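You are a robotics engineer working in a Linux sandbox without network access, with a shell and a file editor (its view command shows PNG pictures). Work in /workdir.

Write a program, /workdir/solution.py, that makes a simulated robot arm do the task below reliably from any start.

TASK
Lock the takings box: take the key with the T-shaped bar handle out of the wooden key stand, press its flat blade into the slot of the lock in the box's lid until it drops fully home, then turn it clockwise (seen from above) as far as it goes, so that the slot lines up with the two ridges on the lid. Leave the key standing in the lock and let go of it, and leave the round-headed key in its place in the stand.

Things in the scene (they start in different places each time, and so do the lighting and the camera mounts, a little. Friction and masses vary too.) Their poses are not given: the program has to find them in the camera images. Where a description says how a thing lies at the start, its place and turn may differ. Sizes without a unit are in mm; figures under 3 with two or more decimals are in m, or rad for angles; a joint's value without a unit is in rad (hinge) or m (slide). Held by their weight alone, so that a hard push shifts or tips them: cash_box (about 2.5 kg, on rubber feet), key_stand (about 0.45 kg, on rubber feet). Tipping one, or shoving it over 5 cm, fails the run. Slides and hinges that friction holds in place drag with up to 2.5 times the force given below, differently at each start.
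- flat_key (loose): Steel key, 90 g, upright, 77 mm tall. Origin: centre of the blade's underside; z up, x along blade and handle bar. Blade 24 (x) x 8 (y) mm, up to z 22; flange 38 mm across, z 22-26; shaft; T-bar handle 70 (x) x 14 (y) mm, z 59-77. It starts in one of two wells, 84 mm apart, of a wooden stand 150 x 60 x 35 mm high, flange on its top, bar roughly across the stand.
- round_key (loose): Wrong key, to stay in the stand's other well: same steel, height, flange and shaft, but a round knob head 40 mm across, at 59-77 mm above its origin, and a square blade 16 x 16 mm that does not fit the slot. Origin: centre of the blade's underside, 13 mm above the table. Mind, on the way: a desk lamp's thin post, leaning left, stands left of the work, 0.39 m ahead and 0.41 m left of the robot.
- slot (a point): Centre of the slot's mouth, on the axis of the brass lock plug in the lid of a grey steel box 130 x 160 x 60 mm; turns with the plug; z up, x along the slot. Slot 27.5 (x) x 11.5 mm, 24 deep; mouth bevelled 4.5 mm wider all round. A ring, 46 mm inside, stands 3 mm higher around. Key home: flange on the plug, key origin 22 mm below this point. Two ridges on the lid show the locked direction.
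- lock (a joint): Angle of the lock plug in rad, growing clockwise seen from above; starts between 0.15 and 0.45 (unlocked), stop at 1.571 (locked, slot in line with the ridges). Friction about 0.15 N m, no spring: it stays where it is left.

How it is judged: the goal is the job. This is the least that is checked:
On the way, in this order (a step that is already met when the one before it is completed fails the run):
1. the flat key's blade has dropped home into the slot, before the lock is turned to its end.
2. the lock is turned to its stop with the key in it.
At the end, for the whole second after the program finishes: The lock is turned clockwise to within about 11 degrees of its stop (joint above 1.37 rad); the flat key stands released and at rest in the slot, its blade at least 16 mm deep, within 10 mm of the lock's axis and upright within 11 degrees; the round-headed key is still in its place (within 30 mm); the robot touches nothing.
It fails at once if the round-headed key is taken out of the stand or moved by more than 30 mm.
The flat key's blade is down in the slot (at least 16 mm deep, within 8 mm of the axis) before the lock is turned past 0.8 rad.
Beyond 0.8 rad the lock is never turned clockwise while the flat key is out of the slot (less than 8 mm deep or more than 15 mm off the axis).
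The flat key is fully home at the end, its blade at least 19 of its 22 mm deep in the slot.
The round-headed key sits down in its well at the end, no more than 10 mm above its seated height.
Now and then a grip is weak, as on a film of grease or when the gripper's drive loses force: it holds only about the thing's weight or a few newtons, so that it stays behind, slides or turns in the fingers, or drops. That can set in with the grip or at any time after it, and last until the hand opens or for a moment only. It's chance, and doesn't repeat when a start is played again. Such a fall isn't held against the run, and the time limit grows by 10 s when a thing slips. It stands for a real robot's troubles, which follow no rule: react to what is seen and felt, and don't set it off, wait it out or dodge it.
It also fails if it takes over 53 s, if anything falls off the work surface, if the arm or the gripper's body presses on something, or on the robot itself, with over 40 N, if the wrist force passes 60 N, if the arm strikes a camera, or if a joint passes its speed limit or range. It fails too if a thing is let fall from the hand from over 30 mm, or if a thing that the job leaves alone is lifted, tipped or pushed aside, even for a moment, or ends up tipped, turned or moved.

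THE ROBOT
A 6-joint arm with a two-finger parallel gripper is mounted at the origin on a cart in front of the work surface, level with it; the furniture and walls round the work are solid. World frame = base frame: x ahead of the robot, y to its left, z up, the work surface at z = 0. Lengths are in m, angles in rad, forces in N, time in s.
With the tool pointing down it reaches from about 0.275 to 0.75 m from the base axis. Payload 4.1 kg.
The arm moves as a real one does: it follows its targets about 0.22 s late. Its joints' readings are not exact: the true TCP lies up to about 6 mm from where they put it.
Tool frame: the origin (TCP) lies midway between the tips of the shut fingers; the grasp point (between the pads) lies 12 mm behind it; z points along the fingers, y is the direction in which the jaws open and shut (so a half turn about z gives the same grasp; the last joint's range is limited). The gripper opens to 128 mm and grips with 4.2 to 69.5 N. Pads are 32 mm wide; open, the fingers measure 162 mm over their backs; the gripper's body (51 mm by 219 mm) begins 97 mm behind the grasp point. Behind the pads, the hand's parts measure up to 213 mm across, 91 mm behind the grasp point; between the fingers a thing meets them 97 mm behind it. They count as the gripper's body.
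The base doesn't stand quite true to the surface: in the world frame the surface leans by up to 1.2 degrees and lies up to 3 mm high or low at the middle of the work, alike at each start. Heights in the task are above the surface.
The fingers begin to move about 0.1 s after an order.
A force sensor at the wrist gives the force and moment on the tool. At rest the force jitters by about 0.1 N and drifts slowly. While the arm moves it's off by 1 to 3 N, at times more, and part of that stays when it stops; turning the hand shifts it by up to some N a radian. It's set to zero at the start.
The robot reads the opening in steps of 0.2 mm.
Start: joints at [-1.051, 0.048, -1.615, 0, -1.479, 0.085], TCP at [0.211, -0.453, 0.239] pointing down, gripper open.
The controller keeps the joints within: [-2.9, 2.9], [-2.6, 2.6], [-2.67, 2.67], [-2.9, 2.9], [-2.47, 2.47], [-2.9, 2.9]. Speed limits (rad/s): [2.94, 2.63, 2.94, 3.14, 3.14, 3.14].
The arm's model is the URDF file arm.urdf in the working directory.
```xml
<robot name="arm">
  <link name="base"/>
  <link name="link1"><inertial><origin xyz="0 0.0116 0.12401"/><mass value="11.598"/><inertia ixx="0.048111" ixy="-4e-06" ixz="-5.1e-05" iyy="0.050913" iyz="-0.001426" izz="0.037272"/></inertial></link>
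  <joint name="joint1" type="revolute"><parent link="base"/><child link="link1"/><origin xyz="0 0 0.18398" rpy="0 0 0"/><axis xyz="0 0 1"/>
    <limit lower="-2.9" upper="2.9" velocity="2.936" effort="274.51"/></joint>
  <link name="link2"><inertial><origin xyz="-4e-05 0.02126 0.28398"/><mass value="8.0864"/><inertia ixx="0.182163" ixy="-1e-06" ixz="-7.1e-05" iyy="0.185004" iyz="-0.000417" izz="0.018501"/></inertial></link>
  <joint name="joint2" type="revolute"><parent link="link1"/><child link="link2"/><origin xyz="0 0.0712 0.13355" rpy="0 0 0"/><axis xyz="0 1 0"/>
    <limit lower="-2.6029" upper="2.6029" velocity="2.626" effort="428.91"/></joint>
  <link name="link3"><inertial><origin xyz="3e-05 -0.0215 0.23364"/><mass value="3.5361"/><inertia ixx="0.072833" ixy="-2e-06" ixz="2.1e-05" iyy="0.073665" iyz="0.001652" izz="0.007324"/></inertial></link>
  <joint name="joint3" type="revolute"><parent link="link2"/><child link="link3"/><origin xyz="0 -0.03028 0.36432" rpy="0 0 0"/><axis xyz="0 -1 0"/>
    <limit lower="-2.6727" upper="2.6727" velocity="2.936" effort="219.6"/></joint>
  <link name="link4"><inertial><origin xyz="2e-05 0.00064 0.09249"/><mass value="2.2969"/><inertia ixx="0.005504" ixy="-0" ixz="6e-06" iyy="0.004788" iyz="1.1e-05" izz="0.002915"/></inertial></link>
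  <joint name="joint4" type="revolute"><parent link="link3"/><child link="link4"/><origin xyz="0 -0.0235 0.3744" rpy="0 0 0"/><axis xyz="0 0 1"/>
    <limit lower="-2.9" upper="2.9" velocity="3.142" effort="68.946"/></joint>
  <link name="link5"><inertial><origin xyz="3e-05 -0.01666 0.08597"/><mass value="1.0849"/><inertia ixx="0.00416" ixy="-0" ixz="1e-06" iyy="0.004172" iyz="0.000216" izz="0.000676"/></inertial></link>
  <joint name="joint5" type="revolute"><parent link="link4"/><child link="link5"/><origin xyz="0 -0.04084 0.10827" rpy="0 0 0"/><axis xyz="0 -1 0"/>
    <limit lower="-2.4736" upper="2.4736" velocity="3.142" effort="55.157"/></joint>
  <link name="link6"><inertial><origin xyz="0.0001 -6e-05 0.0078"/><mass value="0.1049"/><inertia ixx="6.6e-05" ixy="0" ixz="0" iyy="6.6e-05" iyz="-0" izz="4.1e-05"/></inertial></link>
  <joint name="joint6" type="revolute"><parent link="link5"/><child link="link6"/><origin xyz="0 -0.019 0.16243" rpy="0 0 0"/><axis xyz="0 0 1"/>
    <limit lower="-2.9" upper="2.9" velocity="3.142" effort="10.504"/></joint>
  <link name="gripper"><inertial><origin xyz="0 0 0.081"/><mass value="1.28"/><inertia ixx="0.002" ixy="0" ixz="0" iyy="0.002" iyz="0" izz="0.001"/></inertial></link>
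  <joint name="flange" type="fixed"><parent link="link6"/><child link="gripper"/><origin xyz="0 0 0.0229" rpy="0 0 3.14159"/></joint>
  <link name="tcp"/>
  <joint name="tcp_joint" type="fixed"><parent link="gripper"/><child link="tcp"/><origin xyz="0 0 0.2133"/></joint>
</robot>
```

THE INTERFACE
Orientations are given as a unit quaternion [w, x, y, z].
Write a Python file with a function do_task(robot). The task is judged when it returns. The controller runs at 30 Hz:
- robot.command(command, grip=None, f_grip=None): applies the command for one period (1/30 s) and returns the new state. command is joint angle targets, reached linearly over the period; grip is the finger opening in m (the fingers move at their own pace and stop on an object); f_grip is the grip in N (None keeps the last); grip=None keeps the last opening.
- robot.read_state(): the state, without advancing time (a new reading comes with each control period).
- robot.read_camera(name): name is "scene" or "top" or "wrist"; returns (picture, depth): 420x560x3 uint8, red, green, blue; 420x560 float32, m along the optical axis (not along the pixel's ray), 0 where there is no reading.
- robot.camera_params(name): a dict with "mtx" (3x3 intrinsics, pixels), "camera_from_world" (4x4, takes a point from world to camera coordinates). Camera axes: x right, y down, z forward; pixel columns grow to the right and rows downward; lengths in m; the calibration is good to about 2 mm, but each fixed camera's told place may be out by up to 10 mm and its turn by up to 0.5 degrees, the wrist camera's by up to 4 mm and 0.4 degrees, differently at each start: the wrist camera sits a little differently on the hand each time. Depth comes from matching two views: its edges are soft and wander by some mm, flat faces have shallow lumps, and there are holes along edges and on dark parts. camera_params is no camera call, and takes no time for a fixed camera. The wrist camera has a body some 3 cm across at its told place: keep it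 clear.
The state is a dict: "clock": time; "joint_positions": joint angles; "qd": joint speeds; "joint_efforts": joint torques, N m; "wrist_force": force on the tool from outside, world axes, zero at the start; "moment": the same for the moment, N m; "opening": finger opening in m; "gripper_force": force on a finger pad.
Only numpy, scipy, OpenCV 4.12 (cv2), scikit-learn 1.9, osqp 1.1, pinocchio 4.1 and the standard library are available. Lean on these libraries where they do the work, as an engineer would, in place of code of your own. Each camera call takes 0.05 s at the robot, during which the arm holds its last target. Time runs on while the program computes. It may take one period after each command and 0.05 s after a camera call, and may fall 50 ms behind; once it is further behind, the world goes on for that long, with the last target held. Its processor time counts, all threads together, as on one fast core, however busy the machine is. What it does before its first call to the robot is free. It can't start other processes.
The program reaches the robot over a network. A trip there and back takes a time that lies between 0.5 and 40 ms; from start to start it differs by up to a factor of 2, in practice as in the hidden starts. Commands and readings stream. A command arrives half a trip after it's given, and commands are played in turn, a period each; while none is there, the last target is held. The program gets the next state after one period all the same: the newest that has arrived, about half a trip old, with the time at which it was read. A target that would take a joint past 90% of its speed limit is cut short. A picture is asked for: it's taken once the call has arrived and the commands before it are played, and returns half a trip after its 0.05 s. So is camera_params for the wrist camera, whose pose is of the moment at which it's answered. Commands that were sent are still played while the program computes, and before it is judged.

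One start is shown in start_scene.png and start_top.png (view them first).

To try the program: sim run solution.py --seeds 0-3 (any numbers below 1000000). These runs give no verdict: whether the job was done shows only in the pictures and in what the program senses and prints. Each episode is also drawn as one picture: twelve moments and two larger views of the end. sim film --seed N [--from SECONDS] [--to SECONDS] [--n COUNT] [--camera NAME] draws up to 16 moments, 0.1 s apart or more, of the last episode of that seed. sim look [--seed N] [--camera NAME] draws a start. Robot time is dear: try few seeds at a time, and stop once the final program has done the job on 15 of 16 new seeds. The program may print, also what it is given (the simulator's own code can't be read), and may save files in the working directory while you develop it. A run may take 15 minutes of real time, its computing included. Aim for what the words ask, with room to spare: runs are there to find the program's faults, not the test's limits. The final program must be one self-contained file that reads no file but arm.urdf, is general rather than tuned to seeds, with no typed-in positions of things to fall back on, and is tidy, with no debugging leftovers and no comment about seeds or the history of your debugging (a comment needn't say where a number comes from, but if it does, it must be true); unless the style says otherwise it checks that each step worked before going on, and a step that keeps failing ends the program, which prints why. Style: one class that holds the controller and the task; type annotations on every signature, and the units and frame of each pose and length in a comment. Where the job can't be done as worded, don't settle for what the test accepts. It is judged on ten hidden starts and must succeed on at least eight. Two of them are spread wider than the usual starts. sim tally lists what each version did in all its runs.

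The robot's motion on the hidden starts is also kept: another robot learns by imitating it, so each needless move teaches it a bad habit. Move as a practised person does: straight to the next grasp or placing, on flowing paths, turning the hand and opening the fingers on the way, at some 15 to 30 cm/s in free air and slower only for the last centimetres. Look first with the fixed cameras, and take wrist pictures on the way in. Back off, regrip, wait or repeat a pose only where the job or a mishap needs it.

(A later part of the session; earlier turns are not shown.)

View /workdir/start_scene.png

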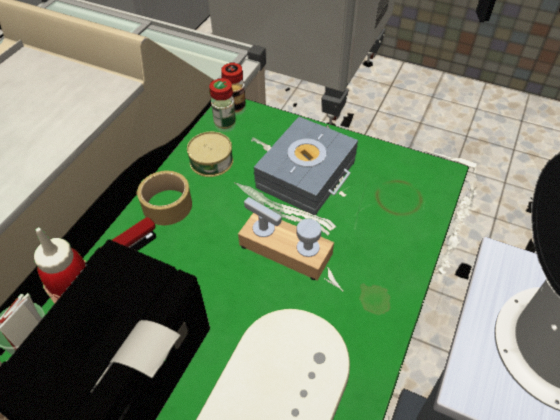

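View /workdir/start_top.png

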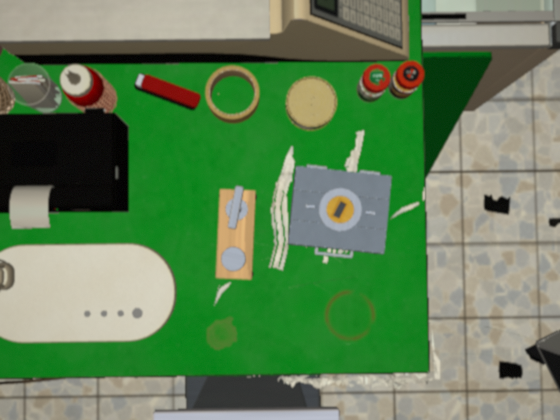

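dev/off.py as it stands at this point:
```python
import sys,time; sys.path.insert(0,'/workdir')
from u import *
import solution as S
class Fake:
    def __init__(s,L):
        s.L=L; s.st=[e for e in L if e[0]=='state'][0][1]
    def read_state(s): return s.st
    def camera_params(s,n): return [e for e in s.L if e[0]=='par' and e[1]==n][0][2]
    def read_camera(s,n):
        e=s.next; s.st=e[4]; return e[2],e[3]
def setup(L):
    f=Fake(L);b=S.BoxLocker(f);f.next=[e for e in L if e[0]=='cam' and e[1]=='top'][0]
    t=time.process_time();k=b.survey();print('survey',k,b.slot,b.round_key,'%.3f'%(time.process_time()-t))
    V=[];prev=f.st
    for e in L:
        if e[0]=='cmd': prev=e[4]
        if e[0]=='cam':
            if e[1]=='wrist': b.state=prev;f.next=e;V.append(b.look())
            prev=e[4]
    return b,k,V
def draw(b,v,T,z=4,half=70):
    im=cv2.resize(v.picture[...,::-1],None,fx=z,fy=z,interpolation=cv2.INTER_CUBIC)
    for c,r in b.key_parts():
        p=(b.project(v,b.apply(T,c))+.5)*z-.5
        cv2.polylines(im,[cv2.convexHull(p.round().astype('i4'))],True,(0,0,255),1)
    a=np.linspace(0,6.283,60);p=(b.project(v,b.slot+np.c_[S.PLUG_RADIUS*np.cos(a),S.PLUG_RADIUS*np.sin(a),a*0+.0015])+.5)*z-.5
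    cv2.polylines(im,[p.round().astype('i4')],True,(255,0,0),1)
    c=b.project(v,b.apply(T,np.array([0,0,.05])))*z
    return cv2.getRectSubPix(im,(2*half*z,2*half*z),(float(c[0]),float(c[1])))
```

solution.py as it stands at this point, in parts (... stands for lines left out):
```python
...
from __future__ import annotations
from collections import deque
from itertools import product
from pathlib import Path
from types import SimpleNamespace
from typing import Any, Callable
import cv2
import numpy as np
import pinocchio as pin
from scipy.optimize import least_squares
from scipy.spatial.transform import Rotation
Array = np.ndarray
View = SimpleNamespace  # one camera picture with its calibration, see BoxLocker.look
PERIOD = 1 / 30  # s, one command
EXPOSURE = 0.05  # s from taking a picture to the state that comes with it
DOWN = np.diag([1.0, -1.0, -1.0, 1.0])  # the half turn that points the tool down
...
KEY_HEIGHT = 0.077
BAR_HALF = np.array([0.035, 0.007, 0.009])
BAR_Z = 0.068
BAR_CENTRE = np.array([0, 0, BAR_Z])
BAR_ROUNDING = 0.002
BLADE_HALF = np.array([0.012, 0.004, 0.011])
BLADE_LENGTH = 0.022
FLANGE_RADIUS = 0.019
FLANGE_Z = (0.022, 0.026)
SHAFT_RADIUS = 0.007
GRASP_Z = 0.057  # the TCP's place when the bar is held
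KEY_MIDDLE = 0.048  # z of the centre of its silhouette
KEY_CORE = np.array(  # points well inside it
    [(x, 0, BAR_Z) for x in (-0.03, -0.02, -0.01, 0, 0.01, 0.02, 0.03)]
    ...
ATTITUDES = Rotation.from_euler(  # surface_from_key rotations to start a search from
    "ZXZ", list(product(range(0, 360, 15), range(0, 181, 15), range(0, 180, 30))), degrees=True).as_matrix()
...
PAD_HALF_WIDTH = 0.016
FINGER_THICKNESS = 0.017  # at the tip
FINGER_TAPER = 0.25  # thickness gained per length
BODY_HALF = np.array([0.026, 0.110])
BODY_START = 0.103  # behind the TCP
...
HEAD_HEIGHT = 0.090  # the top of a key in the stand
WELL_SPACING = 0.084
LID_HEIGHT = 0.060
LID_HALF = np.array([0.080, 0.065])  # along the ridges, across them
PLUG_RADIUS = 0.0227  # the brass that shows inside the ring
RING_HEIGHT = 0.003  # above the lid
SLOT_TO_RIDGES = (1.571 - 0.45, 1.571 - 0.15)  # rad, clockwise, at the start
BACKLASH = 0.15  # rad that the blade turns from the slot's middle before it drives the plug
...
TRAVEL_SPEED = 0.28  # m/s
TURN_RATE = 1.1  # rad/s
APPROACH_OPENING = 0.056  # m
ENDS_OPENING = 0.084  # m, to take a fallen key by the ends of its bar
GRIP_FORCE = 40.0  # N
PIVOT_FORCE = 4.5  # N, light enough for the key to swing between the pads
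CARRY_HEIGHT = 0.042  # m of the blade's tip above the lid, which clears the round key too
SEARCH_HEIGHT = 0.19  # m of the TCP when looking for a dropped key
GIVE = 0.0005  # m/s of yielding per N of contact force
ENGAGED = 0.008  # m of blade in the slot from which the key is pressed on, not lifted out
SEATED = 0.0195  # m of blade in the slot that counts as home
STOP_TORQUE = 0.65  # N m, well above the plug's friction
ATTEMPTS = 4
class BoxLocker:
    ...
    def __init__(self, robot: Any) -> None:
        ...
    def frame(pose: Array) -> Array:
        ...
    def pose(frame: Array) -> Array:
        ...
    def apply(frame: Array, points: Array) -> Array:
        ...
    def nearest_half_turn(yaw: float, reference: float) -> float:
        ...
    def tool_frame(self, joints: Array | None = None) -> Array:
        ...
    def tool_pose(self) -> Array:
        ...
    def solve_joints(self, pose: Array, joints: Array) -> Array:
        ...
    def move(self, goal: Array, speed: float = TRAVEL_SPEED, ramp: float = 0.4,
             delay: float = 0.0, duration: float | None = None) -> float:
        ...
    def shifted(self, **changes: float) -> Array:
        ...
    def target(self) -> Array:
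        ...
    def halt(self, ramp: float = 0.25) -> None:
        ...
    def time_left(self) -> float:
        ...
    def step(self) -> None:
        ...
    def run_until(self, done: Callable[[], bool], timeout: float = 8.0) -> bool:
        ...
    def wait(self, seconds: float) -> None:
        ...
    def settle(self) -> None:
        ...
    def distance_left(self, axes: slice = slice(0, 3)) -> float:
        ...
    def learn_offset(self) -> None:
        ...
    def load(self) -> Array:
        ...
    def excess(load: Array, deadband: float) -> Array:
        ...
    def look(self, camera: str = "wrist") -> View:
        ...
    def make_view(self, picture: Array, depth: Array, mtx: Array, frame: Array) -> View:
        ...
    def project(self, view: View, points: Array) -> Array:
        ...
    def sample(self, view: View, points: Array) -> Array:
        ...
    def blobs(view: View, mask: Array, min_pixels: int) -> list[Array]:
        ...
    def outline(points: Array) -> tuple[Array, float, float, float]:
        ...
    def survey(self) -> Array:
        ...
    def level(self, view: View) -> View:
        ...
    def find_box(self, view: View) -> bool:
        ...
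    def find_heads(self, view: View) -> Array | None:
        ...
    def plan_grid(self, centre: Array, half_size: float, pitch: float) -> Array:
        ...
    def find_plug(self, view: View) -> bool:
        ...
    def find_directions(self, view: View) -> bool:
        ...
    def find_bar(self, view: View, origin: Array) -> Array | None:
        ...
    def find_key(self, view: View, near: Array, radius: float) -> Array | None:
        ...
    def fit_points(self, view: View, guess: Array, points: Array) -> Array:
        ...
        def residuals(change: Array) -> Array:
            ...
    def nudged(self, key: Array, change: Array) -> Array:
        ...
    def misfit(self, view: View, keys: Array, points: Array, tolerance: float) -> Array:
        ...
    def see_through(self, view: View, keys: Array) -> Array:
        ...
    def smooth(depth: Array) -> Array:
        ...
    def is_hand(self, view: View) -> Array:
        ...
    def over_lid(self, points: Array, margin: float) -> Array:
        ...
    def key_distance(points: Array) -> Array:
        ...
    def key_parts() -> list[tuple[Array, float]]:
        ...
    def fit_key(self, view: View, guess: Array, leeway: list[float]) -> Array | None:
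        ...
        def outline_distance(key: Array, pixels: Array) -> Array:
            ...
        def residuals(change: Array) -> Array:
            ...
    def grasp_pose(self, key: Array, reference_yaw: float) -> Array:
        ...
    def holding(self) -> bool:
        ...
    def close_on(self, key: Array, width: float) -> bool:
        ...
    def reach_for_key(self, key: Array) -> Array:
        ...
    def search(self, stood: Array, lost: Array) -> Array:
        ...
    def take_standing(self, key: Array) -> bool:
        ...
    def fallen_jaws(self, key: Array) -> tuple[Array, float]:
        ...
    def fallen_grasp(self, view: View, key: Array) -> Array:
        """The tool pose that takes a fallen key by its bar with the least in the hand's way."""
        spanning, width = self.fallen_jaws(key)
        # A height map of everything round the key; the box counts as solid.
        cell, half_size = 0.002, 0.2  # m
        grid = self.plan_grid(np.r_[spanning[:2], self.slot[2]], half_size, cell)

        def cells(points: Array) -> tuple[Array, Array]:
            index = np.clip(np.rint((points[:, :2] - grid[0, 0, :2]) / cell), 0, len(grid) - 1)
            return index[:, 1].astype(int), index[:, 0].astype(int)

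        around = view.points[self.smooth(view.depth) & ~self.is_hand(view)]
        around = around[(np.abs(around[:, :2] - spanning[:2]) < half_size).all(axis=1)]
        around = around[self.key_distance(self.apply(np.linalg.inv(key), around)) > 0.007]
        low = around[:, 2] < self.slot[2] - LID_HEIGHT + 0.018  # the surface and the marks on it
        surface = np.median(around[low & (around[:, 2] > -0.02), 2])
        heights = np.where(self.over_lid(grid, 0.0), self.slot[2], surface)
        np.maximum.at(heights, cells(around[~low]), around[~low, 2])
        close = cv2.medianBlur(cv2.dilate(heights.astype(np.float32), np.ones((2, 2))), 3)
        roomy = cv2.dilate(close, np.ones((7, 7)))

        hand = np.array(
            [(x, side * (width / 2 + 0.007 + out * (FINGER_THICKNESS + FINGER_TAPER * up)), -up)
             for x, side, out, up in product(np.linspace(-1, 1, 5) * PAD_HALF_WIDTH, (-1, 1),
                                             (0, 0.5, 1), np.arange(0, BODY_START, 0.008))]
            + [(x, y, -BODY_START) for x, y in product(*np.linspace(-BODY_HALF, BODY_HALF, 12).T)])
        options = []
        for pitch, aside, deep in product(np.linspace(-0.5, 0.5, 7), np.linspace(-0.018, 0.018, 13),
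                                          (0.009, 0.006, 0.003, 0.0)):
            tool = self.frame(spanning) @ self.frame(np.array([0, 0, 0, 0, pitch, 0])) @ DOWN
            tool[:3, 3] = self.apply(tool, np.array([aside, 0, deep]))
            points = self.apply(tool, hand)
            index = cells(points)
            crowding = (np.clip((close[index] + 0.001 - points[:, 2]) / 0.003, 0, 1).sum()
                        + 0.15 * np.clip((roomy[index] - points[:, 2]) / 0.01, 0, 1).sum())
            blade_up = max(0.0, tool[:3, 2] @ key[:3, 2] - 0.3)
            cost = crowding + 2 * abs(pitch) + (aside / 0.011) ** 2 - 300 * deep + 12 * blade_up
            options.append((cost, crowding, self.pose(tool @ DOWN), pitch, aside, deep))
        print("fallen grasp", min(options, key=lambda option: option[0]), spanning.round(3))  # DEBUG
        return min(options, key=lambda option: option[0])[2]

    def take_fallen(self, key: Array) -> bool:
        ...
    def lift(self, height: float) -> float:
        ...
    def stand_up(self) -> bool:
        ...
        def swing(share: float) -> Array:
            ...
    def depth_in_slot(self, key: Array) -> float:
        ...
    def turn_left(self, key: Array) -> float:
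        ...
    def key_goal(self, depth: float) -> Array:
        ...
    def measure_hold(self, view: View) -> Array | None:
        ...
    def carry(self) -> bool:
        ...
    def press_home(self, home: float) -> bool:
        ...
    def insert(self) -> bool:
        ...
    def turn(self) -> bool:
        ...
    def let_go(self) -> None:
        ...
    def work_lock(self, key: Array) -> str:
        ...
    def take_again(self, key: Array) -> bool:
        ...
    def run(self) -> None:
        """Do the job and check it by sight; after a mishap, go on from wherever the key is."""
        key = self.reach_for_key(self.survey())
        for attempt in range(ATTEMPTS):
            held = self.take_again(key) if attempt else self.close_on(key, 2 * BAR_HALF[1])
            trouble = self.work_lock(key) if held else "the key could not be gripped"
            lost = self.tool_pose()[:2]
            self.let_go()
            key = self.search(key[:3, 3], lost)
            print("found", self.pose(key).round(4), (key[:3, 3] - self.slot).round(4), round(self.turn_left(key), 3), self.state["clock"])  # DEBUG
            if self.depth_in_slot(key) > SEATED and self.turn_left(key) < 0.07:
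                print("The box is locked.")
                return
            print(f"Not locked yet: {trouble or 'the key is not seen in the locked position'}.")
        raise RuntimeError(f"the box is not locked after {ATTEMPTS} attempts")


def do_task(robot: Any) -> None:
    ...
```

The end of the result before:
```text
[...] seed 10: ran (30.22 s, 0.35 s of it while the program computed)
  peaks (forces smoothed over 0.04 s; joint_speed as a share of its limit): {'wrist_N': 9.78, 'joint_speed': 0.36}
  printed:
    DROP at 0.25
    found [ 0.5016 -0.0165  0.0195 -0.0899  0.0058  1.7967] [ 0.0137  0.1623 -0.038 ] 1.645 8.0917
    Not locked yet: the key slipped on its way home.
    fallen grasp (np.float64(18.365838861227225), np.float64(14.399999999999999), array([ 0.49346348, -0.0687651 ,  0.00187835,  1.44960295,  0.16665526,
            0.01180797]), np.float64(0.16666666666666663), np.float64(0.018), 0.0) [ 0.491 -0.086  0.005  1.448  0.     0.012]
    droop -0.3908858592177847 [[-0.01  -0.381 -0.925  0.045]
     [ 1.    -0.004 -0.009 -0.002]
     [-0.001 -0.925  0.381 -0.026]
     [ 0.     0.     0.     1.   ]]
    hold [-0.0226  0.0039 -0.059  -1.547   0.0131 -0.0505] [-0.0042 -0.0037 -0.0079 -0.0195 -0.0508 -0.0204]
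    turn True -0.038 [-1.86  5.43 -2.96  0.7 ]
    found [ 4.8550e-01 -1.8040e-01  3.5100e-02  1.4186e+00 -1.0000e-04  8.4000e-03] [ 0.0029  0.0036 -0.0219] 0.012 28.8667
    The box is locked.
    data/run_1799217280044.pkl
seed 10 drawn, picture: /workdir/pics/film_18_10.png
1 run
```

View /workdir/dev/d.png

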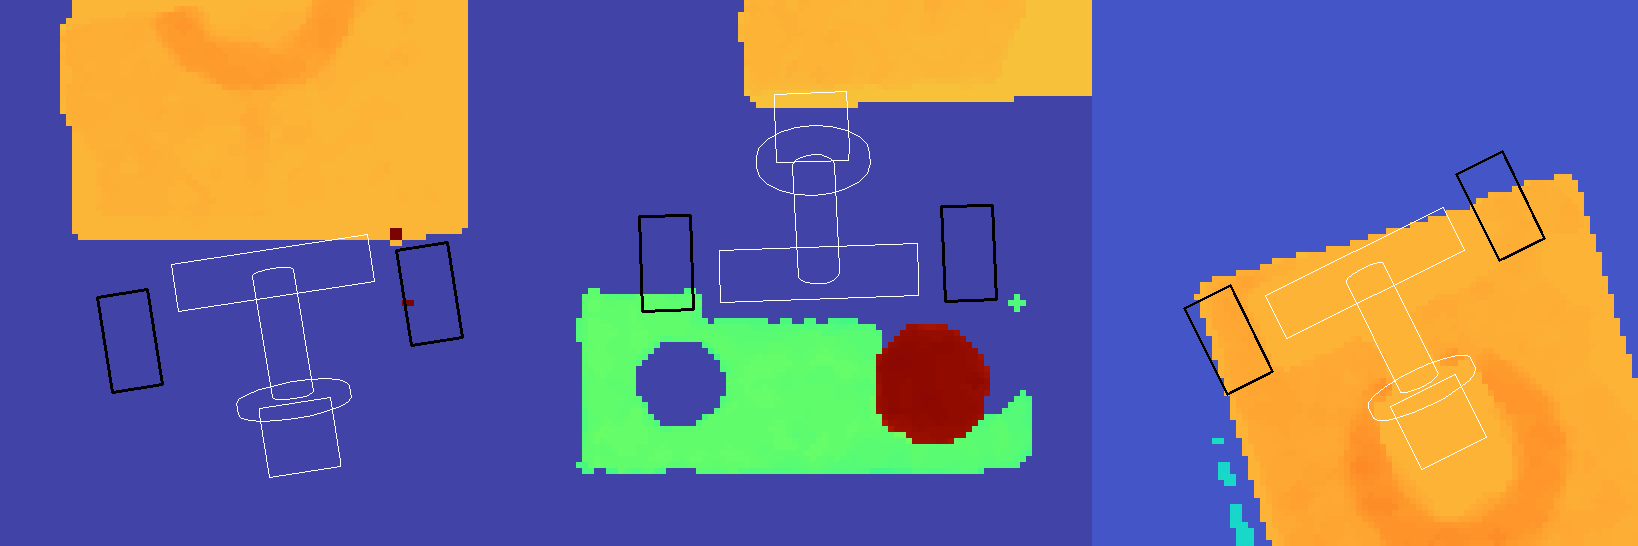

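```bash
cd /workdir; python - <<'E'
import re
s=open('solution.py').read()
def rep(a,b):
    global s
    assert s.count(a)==1,a
    s=s.replace(a,b)
rep('''        around = view.points[self.smooth(view.depth) & ~self.is_hand(view)]
''','''        blurred_hand = cv2.dilate(self.is_hand(view).astype(np.uint8), np.ones((21, 21))) > 0
        around = view.points[self.smooth(view.depth) & ~blurred_hand]
''')
rep('''self.pose(tool @ DOWN), pitch, aside, deep))''','''self.pose(tool @ DOWN)))''')
rep("options.append((cost, crowding, ","options.append((cost, ")
rep("key=lambda option: option[0])[2]","key=lambda option: option[0])[1]")
rep("if self.depth_in_slot(key) > SEATED and self.turn_left(key) < 0.07:","if not trouble and self.depth_in_slot(key) > SEATED and self.turn_left(key) < 0.12:")
open('dev/solution_debug.py','w').write(s)
s=re.sub(r'.*# DEBUG\n','',s)
open('solution.py','w').write(s)
E
cat > dev/clear.py <<'E'
from off import *
import io,contextlib,sys
from scipy.spatial import cKDTree
for f in runs()[int(sys.argv[1]):]:
    L=pickle.load(open(f,'rb'));fk_=Fake(L);b=S.BoxLocker(fk_);fk_.next=[e for e in L if e[0]=='cam' and e[1]=='top'][0]
    v=b.level(b.look('top'));P=v.points[b.smooth(cv2.medianBlur(v.depth,5))|(v.depth>0)];P=P[(P[:,2]>.11)&(P[:,0]>.33)&(P[:,1]>-.33)].astype(float)
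    best=[(9,),(9,)]
    for e in L[::3]:
        if e[0]!='cmd': continue
        T=b.tool_frame(e[4]['joint_positions']);l=b.apply(np.linalg.inv(T),P)
        d=np.linalg.norm(np.maximum(np.abs(l-[0,0,-.17])-[.026,.11,.061],0),axis=1);c=np.linalg.norm(l-b.tool_from_camera[:3,3],axis=1)-.02
        for j,x in enumerate((d,c)):
            i=np.argpartition(x,8)[8]
            if x[i]<best[j][0]: best[j]=(round(x[i],3),e[4]['clock'],P[i].round(2))
    print(f[-12:],*best)
E
python dev/clear.py 1 2>&1 | sed 's/np.float64//g'; cat solution.py
```

```text
16098223.pkl ((0.017), 4.5417, array([0.51, 0.21, 0.16])) ((0.092), 4.4417, array([0.64, 0.22, 0.16]))
16413504.pkl ((0.058), 3.8583, array([0.5 , 0.19, 0.16])) ((0.137), 4.2583, array([0.74, 0.01, 0.22]))
16416107.pkl ((0.045), 4.075, array([0.51, 0.2 , 0.16])) ((0.127), 8.5833, array([ 0.75, -0.11,  0.24]))
16418164.pkl ((0.01), 4.3417, array([0.55, 0.22, 0.16])) ((0.113), 4.5417, array([0.73, 0.1 , 0.22]))
16440619.pkl ((0.051), 4.45, array([0.5 , 0.22, 0.16])) ((0.103), 8.1583, array([0.56, 0.21, 0.16]))
16515596.pkl ((0.121), 3.6583, array([0.54, 0.19, 0.16])) ((0.157), 3.6583, array([ 0.74, -0.04,  0.22]))
16516837.pkl ((0.051), 4.175, array([0.5 , 0.2 , 0.15])) ((0.13), 4.275, array([0.73, 0.09, 0.22]))
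16517426.pkl ((0.113), 3.75, array([0.73, 0.05, 0.22])) ((0.116), 4.05, array([ 0.74, -0.03,  0.22]))
16694843.pkl ((0.113), 3.75, array([0.73, 0.05, 0.22])) ((0.116), 3.95, array([ 0.74, -0.04,  0.21]))
16795127.pkl ((0.066), 3.9917, array([0.5 , 0.19, 0.15])) ((0.119), 13.075, array([0.51, 0.2 , 0.16]))
17021403.pkl ((0.02), 4.475, array([0.59, 0.21, 0.16])) ((0.089), 4.575, array([0.74, 0.11, 0.22]))
17027050.pkl ((0.075), 3.85, array([0.51, 0.21, 0.15])) ((0.144), 25.2583, array([ 0.75, -0.1 ,  0.26]))
17030006.pkl ((0.07), 11.4667, array([ 0.73, -0.02,  0.22])) ((0.138), 4.075, array([0.73, 0.03, 0.22]))
17075526.pkl ((0.016), 4.775, array([0.59, 0.22, 0.16])) ((0.057), 4.775, array([0.74, 0.14, 0.22]))
17220936.pkl ((0.016), 4.775, array([0.59, 0.22, 0.16])) ((0.057), 4.775, array([0.74, 0.14, 0.22]))
17280044.pkl ((0.02), 4.475, array([0.59, 0.21, 0.16])) ((0.089), 4.575, array([0.74, 0.11, 0.22]))
"""Lock the takings box: take the T-handled key from its stand, insert it and turn it.

Units are m, rad, N and s throughout. Frames:
  surface: the world frame turned by the surface's measured lean, so that z is normal to it.
  tool:    origin at the TCP, z along the fingers, y along the jaws' travel.
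  key:     origin under the blade's centre, z up the shaft, x along blade and bar.
A "pose" is [x, y, z, yaw, pitch, roll] in the surface frame; a tool pose with no pitch or roll
points straight down. A "frame" or an "a_from_b" is a 4x4 transform.
"""
from __future__ import annotations

from collections import deque
from itertools import product
from pathlib import Path
from types import SimpleNamespace
from typing import Any, Callable

import cv2
import numpy as np
import pinocchio as pin
from scipy.optimize import least_squares
from scipy.spatial.transform import Rotation

Array = np.ndarray
View = SimpleNamespace  # one camera picture with its calibration, see BoxLocker.look

PERIOD = 1 / 30  # s, one command
EXPOSURE = 0.05  # s from taking a picture to the state that comes with it
DOWN = np.diag([1.0, -1.0, -1.0, 1.0])  # the half turn that points the tool down

# The key; m, key frame.
KEY_HEIGHT = 0.077
BAR_HALF = np.array([0.035, 0.007, 0.009])
BAR_Z = 0.068
BAR_CENTRE = np.array([0, 0, BAR_Z])
BAR_ROUNDING = 0.002
BLADE_HALF = np.array([0.012, 0.004, 0.011])
BLADE_LENGTH = 0.022
FLANGE_RADIUS = 0.019
FLANGE_Z = (0.022, 0.026)
SHAFT_RADIUS = 0.007
GRASP_Z = 0.057  # the TCP's place when the bar is held
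KEY_MIDDLE = 0.048  # z of the centre of its silhouette
KEY_CORE = np.array(  # points well inside it
    [(x, 0, BAR_Z) for x in (-0.03, -0.02, -0.01, 0, 0.01, 0.02, 0.03)]
    + [(0, 0, z) for z in (0.024, 0.035, 0.05)] + [(x, 0, z) for x in (-0.008, 0.008) for z in (0.004, 0.014)]
    + [(x, y, 0.024) for x in (-0.01, 0.01) for y in (-0.01, 0.01)])
ATTITUDES = Rotation.from_euler(  # surface_from_key rotations to start a search from
    "ZXZ", list(product(range(0, 360, 15), range(0, 181, 15), range(0, 180, 30))), degrees=True).as_matrix()

# The hand; m, tool frame.
PAD_HALF_WIDTH = 0.016
FINGER_THICKNESS = 0.017  # at the tip
FINGER_TAPER = 0.25  # thickness gained per length
BODY_HALF = np.array([0.026, 0.110])
BODY_START = 0.103  # behind the TCP

# Stand and box; m, heights above the surface.
HEAD_HEIGHT = 0.090  # the top of a key in the stand
WELL_SPACING = 0.084
LID_HEIGHT = 0.060
LID_HALF = np.array([0.080, 0.065])  # along the ridges, across them
PLUG_RADIUS = 0.0227  # the brass that shows inside the ring
RING_HEIGHT = 0.003  # above the lid
SLOT_TO_RIDGES = (1.571 - 0.45, 1.571 - 0.15)  # rad, clockwise, at the start
BACKLASH = 0.15  # rad that the blade turns from the slot's middle before it drives the plug

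# Motion and grip.
TRAVEL_SPEED = 0.28  # m/s
TURN_RATE = 1.1  # rad/s
APPROACH_OPENING = 0.056  # m
ENDS_OPENING = 0.084  # m, to take a fallen key by the ends of its bar
GRIP_FORCE = 40.0  # N
PIVOT_FORCE = 4.5  # N, light enough for the key to swing between the pads
CARRY_HEIGHT = 0.042  # m of the blade's tip above the lid, which clears the round key too
SEARCH_HEIGHT = 0.19  # m of the TCP when looking for a dropped key
GIVE = 0.0005  # m/s of yielding per N of contact force
ENGAGED = 0.008  # m of blade in the slot from which the key is pressed on, not lifted out
SEATED = 0.0195  # m of blade in the slot that counts as home
STOP_TORQUE = 0.65  # N m, well above the plug's friction
ATTEMPTS = 4


class BoxLocker:
    """Controller, perception and task."""

    def __init__(self, robot: Any) -> None:
        cv2.setNumThreads(1)
        self.robot = robot
        self.model = pin.buildModelFromUrdf("arm.urdf")
        self.data = self.model.createData()
        self.tcp = self.model.getFrameId("tcp")
        self.surface_from_world = np.eye(4)
        self.state = robot.read_state()
        self.joints = np.array(self.state["joint_positions"])  # rad, the last target
        self.grip = float(self.state["opening"])  # m, the ordered opening
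        self.grip_force = GRIP_FORCE
        self.goal = self.tool_pose()  # tool pose at which the running strokes end
        self.strokes: list[SimpleNamespace] = []
        wrist = robot.camera_params("wrist")
        self.wrist_mtx = wrist["mtx"]
        self.tool_from_camera = np.linalg.inv(wrist["camera_from_world"] @ self.tool_frame())
        # The force sensor's offset: a vector that turns with the tool, plus a remainder.
        self.start_rotation = self.tool_frame()[:3, :3]
        self.offset_normal = np.eye(3)
        self.offset_sum = np.zeros(3)
        self.remainders: deque[Array] = deque(maxlen=8)
        self.in_free_air = True
        # What is known of the scene; m and rad, surface frame.
        self.slot = np.zeros(3)  # the centre of the slot's mouth
        self.slot_yaw = 0.0
        self.locked_yaw = 0.0  # the ridges' direction, clockwise of slot_yaw
        self.round_key = np.zeros(2)
        self.tool_from_key = np.eye(4)  # of the key in the hand
        self.held_width = 2 * BAR_HALF[1]  # m between the pads when they hold the key

    # ---------------------------------------------------------------- geometry

    @staticmethod
    def frame(pose: Array) -> Array:
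        """The transform of a pose."""
        frame = np.eye(4)
        frame[:3, :3] = pin.rpy.rpyToMatrix(*map(float, pose[:2:-1]))
        frame[:3, 3] = pose[:3]
        return frame

    @staticmethod
    def pose(frame: Array) -> Array:
        """The pose of a transform."""
        return np.r_[frame[:3, 3], pin.rpy.matrixToRpy(frame[:3, :3])[::-1]]

    @staticmethod
    def apply(frame: Array, points: Array) -> Array:
        """Points (..., 3) taken through a transform."""
        return points @ frame[:3, :3].T + frame[:3, 3]

    @staticmethod
    def nearest_half_turn(yaw: float, reference: float) -> float:
        """The direction of the same line that is nearest to the reference; rad."""
        return reference + (yaw - reference + np.pi / 2) % np.pi - np.pi / 2

    def tool_frame(self, joints: Array | None = None) -> Array:
        """surface_from_tool at the given joint angles, or at the measured ones."""
        joints = self.state["joint_positions"] if joints is None else joints
        pin.framesForwardKinematics(self.model, self.data, np.asarray(joints, float))
        return self.surface_from_world @ self.data.oMf[self.tcp].homogeneous

    def tool_pose(self) -> Array:
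        """The measured tool pose."""
        return self.pose(self.tool_frame() @ DOWN)

    def solve_joints(self, pose: Array, joints: Array) -> Array:
        """Joint angles for a tool pose, by Newton steps from nearby ones."""
        target = pin.SE3(np.linalg.inv(self.surface_from_world) @ self.frame(pose) @ DOWN)
        for _ in range(10):
            pin.framesForwardKinematics(self.model, self.data, joints)
            error = pin.log6(self.data.oMf[self.tcp].actInv(target)).vector
            if np.abs(error).max() < 1e-6:
                return joints
            jacobian = pin.computeFrameJacobian(self.model, self.data, joints, self.tcp)
            joints = joints + np.linalg.solve(jacobian, error)
        raise RuntimeError(f"the tool pose {pose.round(3)} is out of reach")

    # ---------------------------------------------------------------- motion

    def move(self, goal: Array, speed: float = TRAVEL_SPEED, ramp: float = 0.4,
             delay: float = 0.0, duration: float | None = None) -> float:
        """Add a smooth stroke from the last goal to a new tool pose; returns its end, s from now.

        Strokes that overlap in time add up, which rounds corners and blends in corrections.
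        """
        change = goal - self.goal
        if duration is None:
            cruise = max(np.linalg.norm(change[:3]) / speed, np.abs(change[3:]).max() / TURN_RATE)
            duration = max(cruise, ramp) + ramp
        self.strokes.append(SimpleNamespace(
            change=change, time=-delay, duration=duration, ramp=min(ramp, duration / 2)))
        self.goal = np.array(goal)
        return delay + duration

    def shifted(self, **changes: float) -> Array:
        """The goal with some of x, y, z (m), yaw, pitch, roll (rad) replaced."""
        names = ("x", "y", "z", "yaw", "pitch", "roll")
        return np.array([changes.get(name, value) for name, value in zip(names, self.goal)])

    def target(self) -> Array:
        """The tool pose that the running strokes have reached."""
        pose = self.goal.copy()
        for stroke in self.strokes:
            cruise = stroke.duration - stroke.ramp
            times = np.array([stroke.time, stroke.time - cruise])
            phase = np.clip(times / stroke.ramp, 0, 1)
            covered = stroke.ramp * (phase**3 - phase**4 / 2) + np.maximum(times - stroke.ramp, 0)
            pose -= stroke.change * (1 - (covered[0] - covered[1]) / cruise)
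        return pose

    def halt(self, ramp: float = 0.25) -> None:
        """Drop the running strokes and brake to rest within ramp seconds."""
        here = self.target()
        for stroke in self.strokes:
            stroke.time += PERIOD
        change = (self.target() - here) / PERIOD * ramp
        self.strokes = [SimpleNamespace(change=change, time=ramp, duration=2 * ramp, ramp=ramp)]
        self.goal = here + change / 2

    def time_left(self) -> float:
        """Seconds until the last stroke ends."""
        return max((stroke.duration - stroke.time for stroke in self.strokes), default=0.0)

    def step(self) -> None:
        """Advance the strokes by one period and command the result."""
        for stroke in self.strokes:
            stroke.time += PERIOD
        self.strokes = [stroke for stroke in self.strokes if stroke.time < stroke.duration]
        self.joints = self.solve_joints(self.target(), self.joints)
        self.state = self.robot.command(self.joints, grip=self.grip, f_grip=self.grip_force)
        if self.in_free_air:
            self.learn_offset()

    def run_until(self, done: Callable[[], bool], timeout: float = 8.0) -> bool:
        """Step until the condition holds; False if the time runs out first."""
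        for _ in range(round(timeout / PERIOD)):
            if done():
                return True
            self.step()
        return done()

    def wait(self, seconds: float) -> None:
        """Keep stepping for a time."""
        self.run_until(lambda: False, seconds)

    def settle(self) -> None:
        """Finish the strokes and let the arm catch up."""
        self.wait(self.time_left())
        self.run_until(lambda: self.distance_left() < 0.002, 0.5)

    def distance_left(self, axes: slice = slice(0, 3)) -> float:
        """How far the measured TCP is from the goal along some axes; m."""
        return float(np.linalg.norm((self.goal - self.tool_pose())[axes]))

    # ---------------------------------------------------------------- force

    def learn_offset(self) -> None:
        """Update the force sensor's offset from a reading taken in free air."""
        turned = self.tool_frame()[:3, :3] - self.start_rotation
        self.offset_normal += turned.T @ turned
        self.offset_sum += turned.T @ self.state["wrist_force"]
        self.remainders.append(np.r_[self.state["wrist_force"], self.state["moment"][2], turned.ravel()])

    def load(self) -> Array:
        """Contact force on the tool (N) and its moment about the vertical (N m); surface axes."""
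        tare = np.mean(self.remainders, axis=0)
        turned = self.tool_frame()[:3, :3] - self.start_rotation - tare[4:].reshape(3, 3)
        offset = turned @ np.linalg.solve(self.offset_normal, self.offset_sum)
        return np.r_[self.state["wrist_force"] - offset, self.state["moment"][2]] - tare[:4]

    @staticmethod
    def excess(load: Array, deadband: float) -> Array:
        """What is left of a load vector once its length is cut by the dead band."""
        return load * max(0.0, 1 - deadband / max(np.linalg.norm(load), 1e-9))

    # ---------------------------------------------------------------- pictures

    def look(self, camera: str = "wrist") -> View:
        """Take a picture; the wrist camera's place is interpolated to the moment it was taken."""
        before = self.state
        picture, depth = self.robot.read_camera(camera)
        self.state = after = self.robot.read_state()
        if camera == "wrist":
            share = max(0.0, 1 - EXPOSURE / max(after["clock"] - before["clock"], EXPOSURE))
            tool = self.tool_frame(
                (1 - share) * before["joint_positions"] + share * after["joint_positions"])
            return self.make_view(picture, depth, self.wrist_mtx, tool @ self.tool_from_camera)
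        params = self.robot.camera_params(camera)
        frame = self.surface_from_world @ np.linalg.inv(params["camera_from_world"])
        return self.make_view(picture, depth, params["mtx"], frame)

    def make_view(self, picture: Array, depth: Array, mtx: Array, frame: Array) -> View:
        """Bundle a picture with surface_from_camera and each pixel's point (NaN if unknown)."""
        rows, columns = np.indices(depth.shape, dtype=np.float32)
        reach = np.where(depth > 0, depth, np.float32("nan"))
        local = cv2.merge([(columns - float(mtx[0, 2])) / float(mtx[0, 0]) * reach,
                           (rows - float(mtx[1, 2])) / float(mtx[1, 1]) * reach, reach])
< truncated lines 300-704 >
...th = self.fallen_jaws(key)
        # A height map of everything round the key; the box counts as solid.
        cell, half_size = 0.002, 0.2  # m
        grid = self.plan_grid(np.r_[spanning[:2], self.slot[2]], half_size, cell)

        def cells(points: Array) -> tuple[Array, Array]:
            index = np.clip(np.rint((points[:, :2] - grid[0, 0, :2]) / cell), 0, len(grid) - 1)
            return index[:, 1].astype(int), index[:, 0].astype(int)

        blurred_hand = cv2.dilate(self.is_hand(view).astype(np.uint8), np.ones((21, 21))) > 0
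        around = view.points[self.smooth(view.depth) & ~blurred_hand]
        around = around[(np.abs(around[:, :2] - spanning[:2]) < half_size).all(axis=1)]
        around = around[self.key_distance(self.apply(np.linalg.inv(key), around)) > 0.007]
        low = around[:, 2] < self.slot[2] - LID_HEIGHT + 0.018  # the surface and the marks on it
        surface = np.median(around[low & (around[:, 2] > -0.02), 2])
        heights = np.where(self.over_lid(grid, 0.0), self.slot[2], surface)
        np.maximum.at(heights, cells(around[~low]), around[~low, 2])
        close = cv2.medianBlur(cv2.dilate(heights.astype(np.float32), np.ones((2, 2))), 3)
        roomy = cv2.dilate(close, np.ones((7, 7)))

        hand = np.array(
            [(x, side * (width / 2 + 0.007 + out * (FINGER_THICKNESS + FINGER_TAPER * up)), -up)
             for x, side, out, up in product(np.linspace(-1, 1, 5) * PAD_HALF_WIDTH, (-1, 1),
                                             (0, 0.5, 1), np.arange(0, BODY_START, 0.008))]
            + [(x, y, -BODY_START) for x, y in product(*np.linspace(-BODY_HALF, BODY_HALF, 12).T)])
        options = []
        for pitch, aside, deep in product(np.linspace(-0.5, 0.5, 7), np.linspace(-0.018, 0.018, 13),
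                                          (0.009, 0.006, 0.003, 0.0)):
            tool = self.frame(spanning) @ self.frame(np.array([0, 0, 0, 0, pitch, 0])) @ DOWN
            tool[:3, 3] = self.apply(tool, np.array([aside, 0, deep]))
            points = self.apply(tool, hand)
            index = cells(points)
            crowding = (np.clip((close[index] + 0.001 - points[:, 2]) / 0.003, 0, 1).sum()
                        + 0.15 * np.clip((roomy[index] - points[:, 2]) / 0.01, 0, 1).sum())
            blade_up = max(0.0, tool[:3, 2] @ key[:3, 2] - 0.3)
            cost = crowding + 2 * abs(pitch) + (aside / 0.011) ** 2 - 300 * deep + 12 * blade_up
            options.append((cost, self.pose(tool @ DOWN)))
        return min(options, key=lambda option: option[0])[1]

    def take_fallen(self, key: Array) -> bool:
        """Take a fallen key (surface_from_key) by its bar; True if it is held."""
        spanning, _ = self.fallen_jaws(key)
        self.move(np.r_[spanning[:2], max(spanning[2], self.slot[2] - 0.02) + 0.09, spanning[3], 0, 0])
        self.settle()
        view = self.look()
        key = self.find_key(view, spanning[:2], 0.11)
        if key is None:
            return False
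        grasp, width = self.fallen_grasp(view, key), self.fallen_jaws(key)[1]
        self.grip = width + 0.014
        back = np.r_[self.frame(grasp)[:3, 2], 0, 0, 0]
        arrival = self.move(grasp + 0.07 * back)
        arrival = self.move(grasp + 0.008 * back, speed=0.04, ramp=0.3, delay=arrival - 0.3)
        self.move(grasp, duration=0.8, ramp=0.3, delay=arrival - 0.3)
        self.wait(0.9)
        self.in_free_air = False
        for _ in range(3):
            if not self.run_until(lambda: np.linalg.norm(self.load()[:3]) > 7, self.time_left() + 0.25):
                return self.close_on(key, width)
            # A finger touches something: give way, then go on down that much further from it.
            away = np.r_[0.003 * self.load()[:3] / np.linalg.norm(self.load()[:3]), 0, 0, 0]
            self.strokes, self.goal = [], self.tool_pose() + away
            self.wait(0.4)
            grasp = grasp + away
            self.move(grasp, speed=0.025, ramp=0.2)
        return False

    def lift(self, height: float) -> float:
        """Start raising the TCP straight up to a height (m); returns the stroke's end, s."""
        return self.move(self.shifted(z=max(height, self.goal[2])), speed=0.2)

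    def stand_up(self) -> bool:
        """Swing a fallen key upright between the pads, its blade against the side of the box."""
        self.lift(self.slot[2] + 0.09)
        self.settle()
        self.in_free_air = True
        if not self.holding():
            return False
        self.measure_hold(self.look())
        blade = -self.tool_from_key[:3, 2]
        side = np.sign(blade[0])
        droop = np.arctan2(blade[2], abs(blade[0]))  # rad below level with the hand upright
        if droop > 1.35:
            return True
        tilt = np.clip(0.7 - droop, 0, 0.95)
        if droop + tilt < 0.15:
            raise RuntimeError("the key is upside down and cannot be swung upright")
        outward = np.array([np.cos(self.locked_yaw), np.sin(self.locked_yaw), 0])
        outward *= np.sign(outward[:2] @ (self.slot[:2] - self.round_key))  # away from the stand
        yaw = np.arctan2(-side * outward[1], -side * outward[0])
        hinge = self.apply(self.tool_from_key, BAR_CENTRE)
        thickness = BLADE_HALF[1] if self.held_width > BAR_HALF[0] else BLADE_HALF[0]

        def swing(share: float) -> Array:
            """The tool pose part way through; the blade's tip creeps up the wall."""
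            slope = droop + tilt + share * (np.pi / 2 - droop - tilt)
            up = np.array([0, 0, 1])
            tip = self.slot + LID_HALF[0] * outward - (0.021 - 0.011 * share) * up
            centre = (tip + (BAR_Z * np.cos(slope) + thickness * np.sin(slope)) * outward
                      + (BAR_Z * np.sin(slope) - thickness * np.cos(slope)) * up)
            pose = np.r_[centre, yaw, side * tilt * (1 - share), 0]
            pose[:3] = self.apply(self.frame(pose) @ DOWN, -hinge)
            return pose

        away = np.r_[0.012 * outward, 0, 0, 0]
        arrival = self.move(np.r_[(swing(0) + away)[:2], self.goal[2], swing(0)[3:]], ramp=0.5)
        arrival = self.move(swing(0) + away, speed=0.12, delay=arrival - 0.2)
        self.move(swing(0), duration=0.6, delay=arrival - 0.3)
        if self.run_until(lambda: not self.holding(), self.time_left()):
            return False
        self.grip_force, self.in_free_air = PIVOT_FORCE, False
        for phase in np.linspace(0, np.pi, round(2.4 / PERIOD)):
            self.goal = swing((1 - np.cos(phase)) / 2)
            self.step()
        self.settle()
        self.grip_force = GRIP_FORCE
        self.wait(0.2)
        swung = self.frame(np.r_[hinge, 0, -side * (np.pi / 2 - droop), 0])
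        self.tool_from_key = swung @ self.frame(np.r_[-hinge, 0, 0, 0]) @ self.tool_from_key
        self.move(self.goal + away / 2, duration=0.4)
        return self.holding()

    # ---------------------------------------------------------------- working the lock

    def depth_in_slot(self, key: Array) -> float:
        """How deep the blade of the key (surface_from_key) is in the slot; m, 0 if it is elsewhere."""
        offset = key[:3, 3] - self.slot
        return float(-offset[2]) if key[2, 2] > 0.98 and np.hypot(*offset[:2]) < 0.015 else 0.0

    def turn_left(self, key: Array) -> float:
        """The clockwise turn of the key (surface_from_key) that takes the plug to its stop; rad."""
        return self.nearest_half_turn(self.pose(key)[3] - self.locked_yaw + BACKLASH, 1.0)

    def key_goal(self, depth: float) -> Array:
        """The tool pose that puts the held key's tip on the lock's axis, depth m below the mouth."""
        roomy_yaw = np.arctan2(self.slot[1], self.slot[0]) + 0.5  # leaves the wrist room to turn
        poses = [self.pose(self.frame(np.r_[self.slot - [0, 0, depth], self.slot_yaw + flip, 0, 0])
                           @ np.linalg.inv(self.tool_from_key) @ DOWN) for flip in (0, np.pi)]
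        return min(poses, key=lambda pose: abs(pose[3] - roomy_yaw))

    def measure_hold(self, view: View) -> Array | None:
        """Measure how the key sits in the hand; returns surface_from_key if it is seen."""
        tool = view.frame @ np.linalg.inv(self.tool_from_camera)
        across = self.held_width < BAR_HALF[0]
        leeway = [4, 4, 4, 30, 40, 10] if across else [4, 4, 4, 30, 20, 100]
        guess = tool @ self.tool_from_key
        for _ in range(3):
            key = self.fit_key(view, guess, leeway)
            if key is None:
                key = self.find_key(view, tool[:2, 3], 0.09)
            if key is None:
                return None
            self.tool_from_key = np.linalg.inv(tool) @ key
            if np.linalg.norm(key[:3, 3] - guess[:3, 3]) < 0.004:
                break
            guess = key
        return key

    def carry(self) -> bool:
        """Lift the key, bring it down towards the slot and line it up; False if it leaves the hand."""
        over = self.key_goal(-CARRY_HEIGHT)
        risen = self.lift(over[2])
        arrival = self.move(over, ramp=0.55, delay=risen - 0.4)
        self.move(self.key_goal(-0.003), duration=1.1, ramp=0.5, delay=arrival - 0.4)
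        self.run_until(lambda: not self.holding(), risen)
        self.in_free_air = True
        self.run_until(lambda: self.time_left() < 0.7 or not self.holding())
        if not self.holding():
            return False
        view = self.look()
        self.measure_hold(view)
        self.find_plug(view)
        change = self.key_goal(-0.003) - self.goal
        if np.abs(change[:3]).max() < 0.006 and np.abs(change[3:]).max() < 0.1:
            self.move(self.goal + change, duration=0.35)
        else:
            self.halt(0.15)
            arrival = self.move(self.key_goal(-0.015), speed=0.1)
            self.move(self.key_goal(-0.003), duration=0.6, delay=arrival - 0.2)
        return not self.run_until(lambda: not self.holding(), self.time_left() - 0.3)

    def press_home(self, home: float) -> bool:
        """Press the blade in, yielding sideways; True if it stops with the TCP at home (z, m)."""
        self.in_free_air = False
        speed, top_speed = 0.0, 0.022  # m/s
        lowest, stalled = np.inf, 0.0
        while stalled < 1.0 and self.goal[2] > home - 0.006 and self.holding():
            load, height = self.load(), self.tool_pose()[2]
            lowest, stalled = (height, 0.0) if height < lowest - 0.0005 else (lowest, stalled + PERIOD)
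            if load[2] > 4:
                self.strokes, self.goal = [], self.target()
                if height < home + 0.004:
                    self.goal[2] = height + 0.0003
                    return True
                self.goal[2] = max(self.goal[2], height - 0.001)
                top_speed = 0.007
            top_speed = min(top_speed + 0.01 * PERIOD, 0.022)
            speed = min(speed + 0.07 * PERIOD, np.clip(3.0 * (self.goal[2] - home), 0.007, top_speed))
            self.goal[2] -= PERIOD * speed * np.clip(1 - load[2] / 10, -0.5, 1)
            self.goal[:2] += PERIOD * GIVE * self.excess(load[:2], 2.0)
            self.step()
        self.goal[2] = max(self.goal[2], self.tool_pose()[2])
        return False

    def insert(self) -> bool:
        """Bring the held key home in the slot; False if it has to be taken afresh."""
        for _ in range(ATTEMPTS):
            if not self.carry():
                return False
            if self.press_home(self.key_goal(BLADE_LENGTH)[2]):
                return True
            if not self.holding():
                return False
            key = self.measure_hold(self.look())
            if key is not None and self.depth_in_slot(key) > ENGAGED:
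                return False  # it slid in the fingers
        raise RuntimeError("the blade does not go down into the slot")

    def turn(self) -> bool:
        """Turn the key clockwise about its own axis; True once the stop is felt."""
        stop = self.goal[3] - self.turn_left(self.tool_frame() @ self.tool_from_key)
        lever = self.tool_from_key[:3, 3] * [1, 0, 1]  # the jaws centre the key between them
        rate, felt = 0.0, False
        while self.goal[3] > stop - 0.3 and self.holding():
            load = self.load()
            felt = load[3] > STOP_TORQUE and self.tool_pose()[3] < stop + 0.08
            if felt or load[3] > 1.8 * STOP_TORQUE:
                break
            rate = min(rate + 2.5 * PERIOD, np.clip(4.0 * (self.goal[3] - stop + 0.05), 0.18, 0.9))
            axis = self.apply(self.frame(self.goal) @ DOWN, lever)
            self.goal[3] -= PERIOD * rate
            self.goal[:3] += axis - self.apply(self.frame(self.goal) @ DOWN, lever)
            self.goal[:3] += PERIOD * GIVE * self.excess(load[:3], 3.0)
            self.step()
        self.goal[3] = self.tool_pose()[3]
        return felt

    def let_go(self) -> None:
        """Open the jaws and, once they are clear, start straight up and away."""
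        self.halt()
        self.grip = max(APPROACH_OPENING, self.held_width + 0.014, self.state["opening"] + 0.01)
        self.run_until(lambda: self.state["opening"] > self.held_width + 0.006, 0.6)
        self.lift(self.slot[2] + 0.095)
        self.in_free_air = True

    def work_lock(self, key: Array) -> str:
        """With the key just gripped (surface_from_key), seat it and turn it; says what went wrong."""
        depth = self.depth_in_slot(key)
        home = self.press_home(self.goal[2] + depth - BLADE_LENGTH) if depth > ENGAGED else self.insert()
        if not home:
            return "the key slipped on its way home"
        return "" if self.turn() else "the lock's stop was not felt"

    def take_again(self, key: Array) -> bool:
        """Take the loose key (surface_from_key), however it lies; True if it is held upright."""
        if key[2, 2] > 0.94:
            return self.take_standing(key)
        return self.take_fallen(key) and self.stand_up()

    def run(self) -> None:
        """Do the job and check it by sight; after a mishap, go on from wherever the key is."""
        key = self.reach_for_key(self.survey())
        for attempt in range(ATTEMPTS):
            held = self.take_again(key) if attempt else self.close_on(key, 2 * BAR_HALF[1])
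            trouble = self.work_lock(key) if held else "the key could not be gripped"
            lost = self.tool_pose()[:2]
            self.let_go()
            key = self.search(key[:3, 3], lost)
            if not trouble and self.depth_in_slot(key) > SEATED and self.turn_left(key) < 0.12:
                print("The box is locked.")
                return
            print(f"Not locked yet: {trouble or 'the key is not seen in the locked position'}.")
        raise RuntimeError(f"the box is not locked after {ATTEMPTS} attempts")


def do_task(robot: Any) -> None:
    """Entry point."""
    try:
        BoxLocker(robot).run()
    except RuntimeError as reason:
        print(f"Stopped: {reason}.")
```

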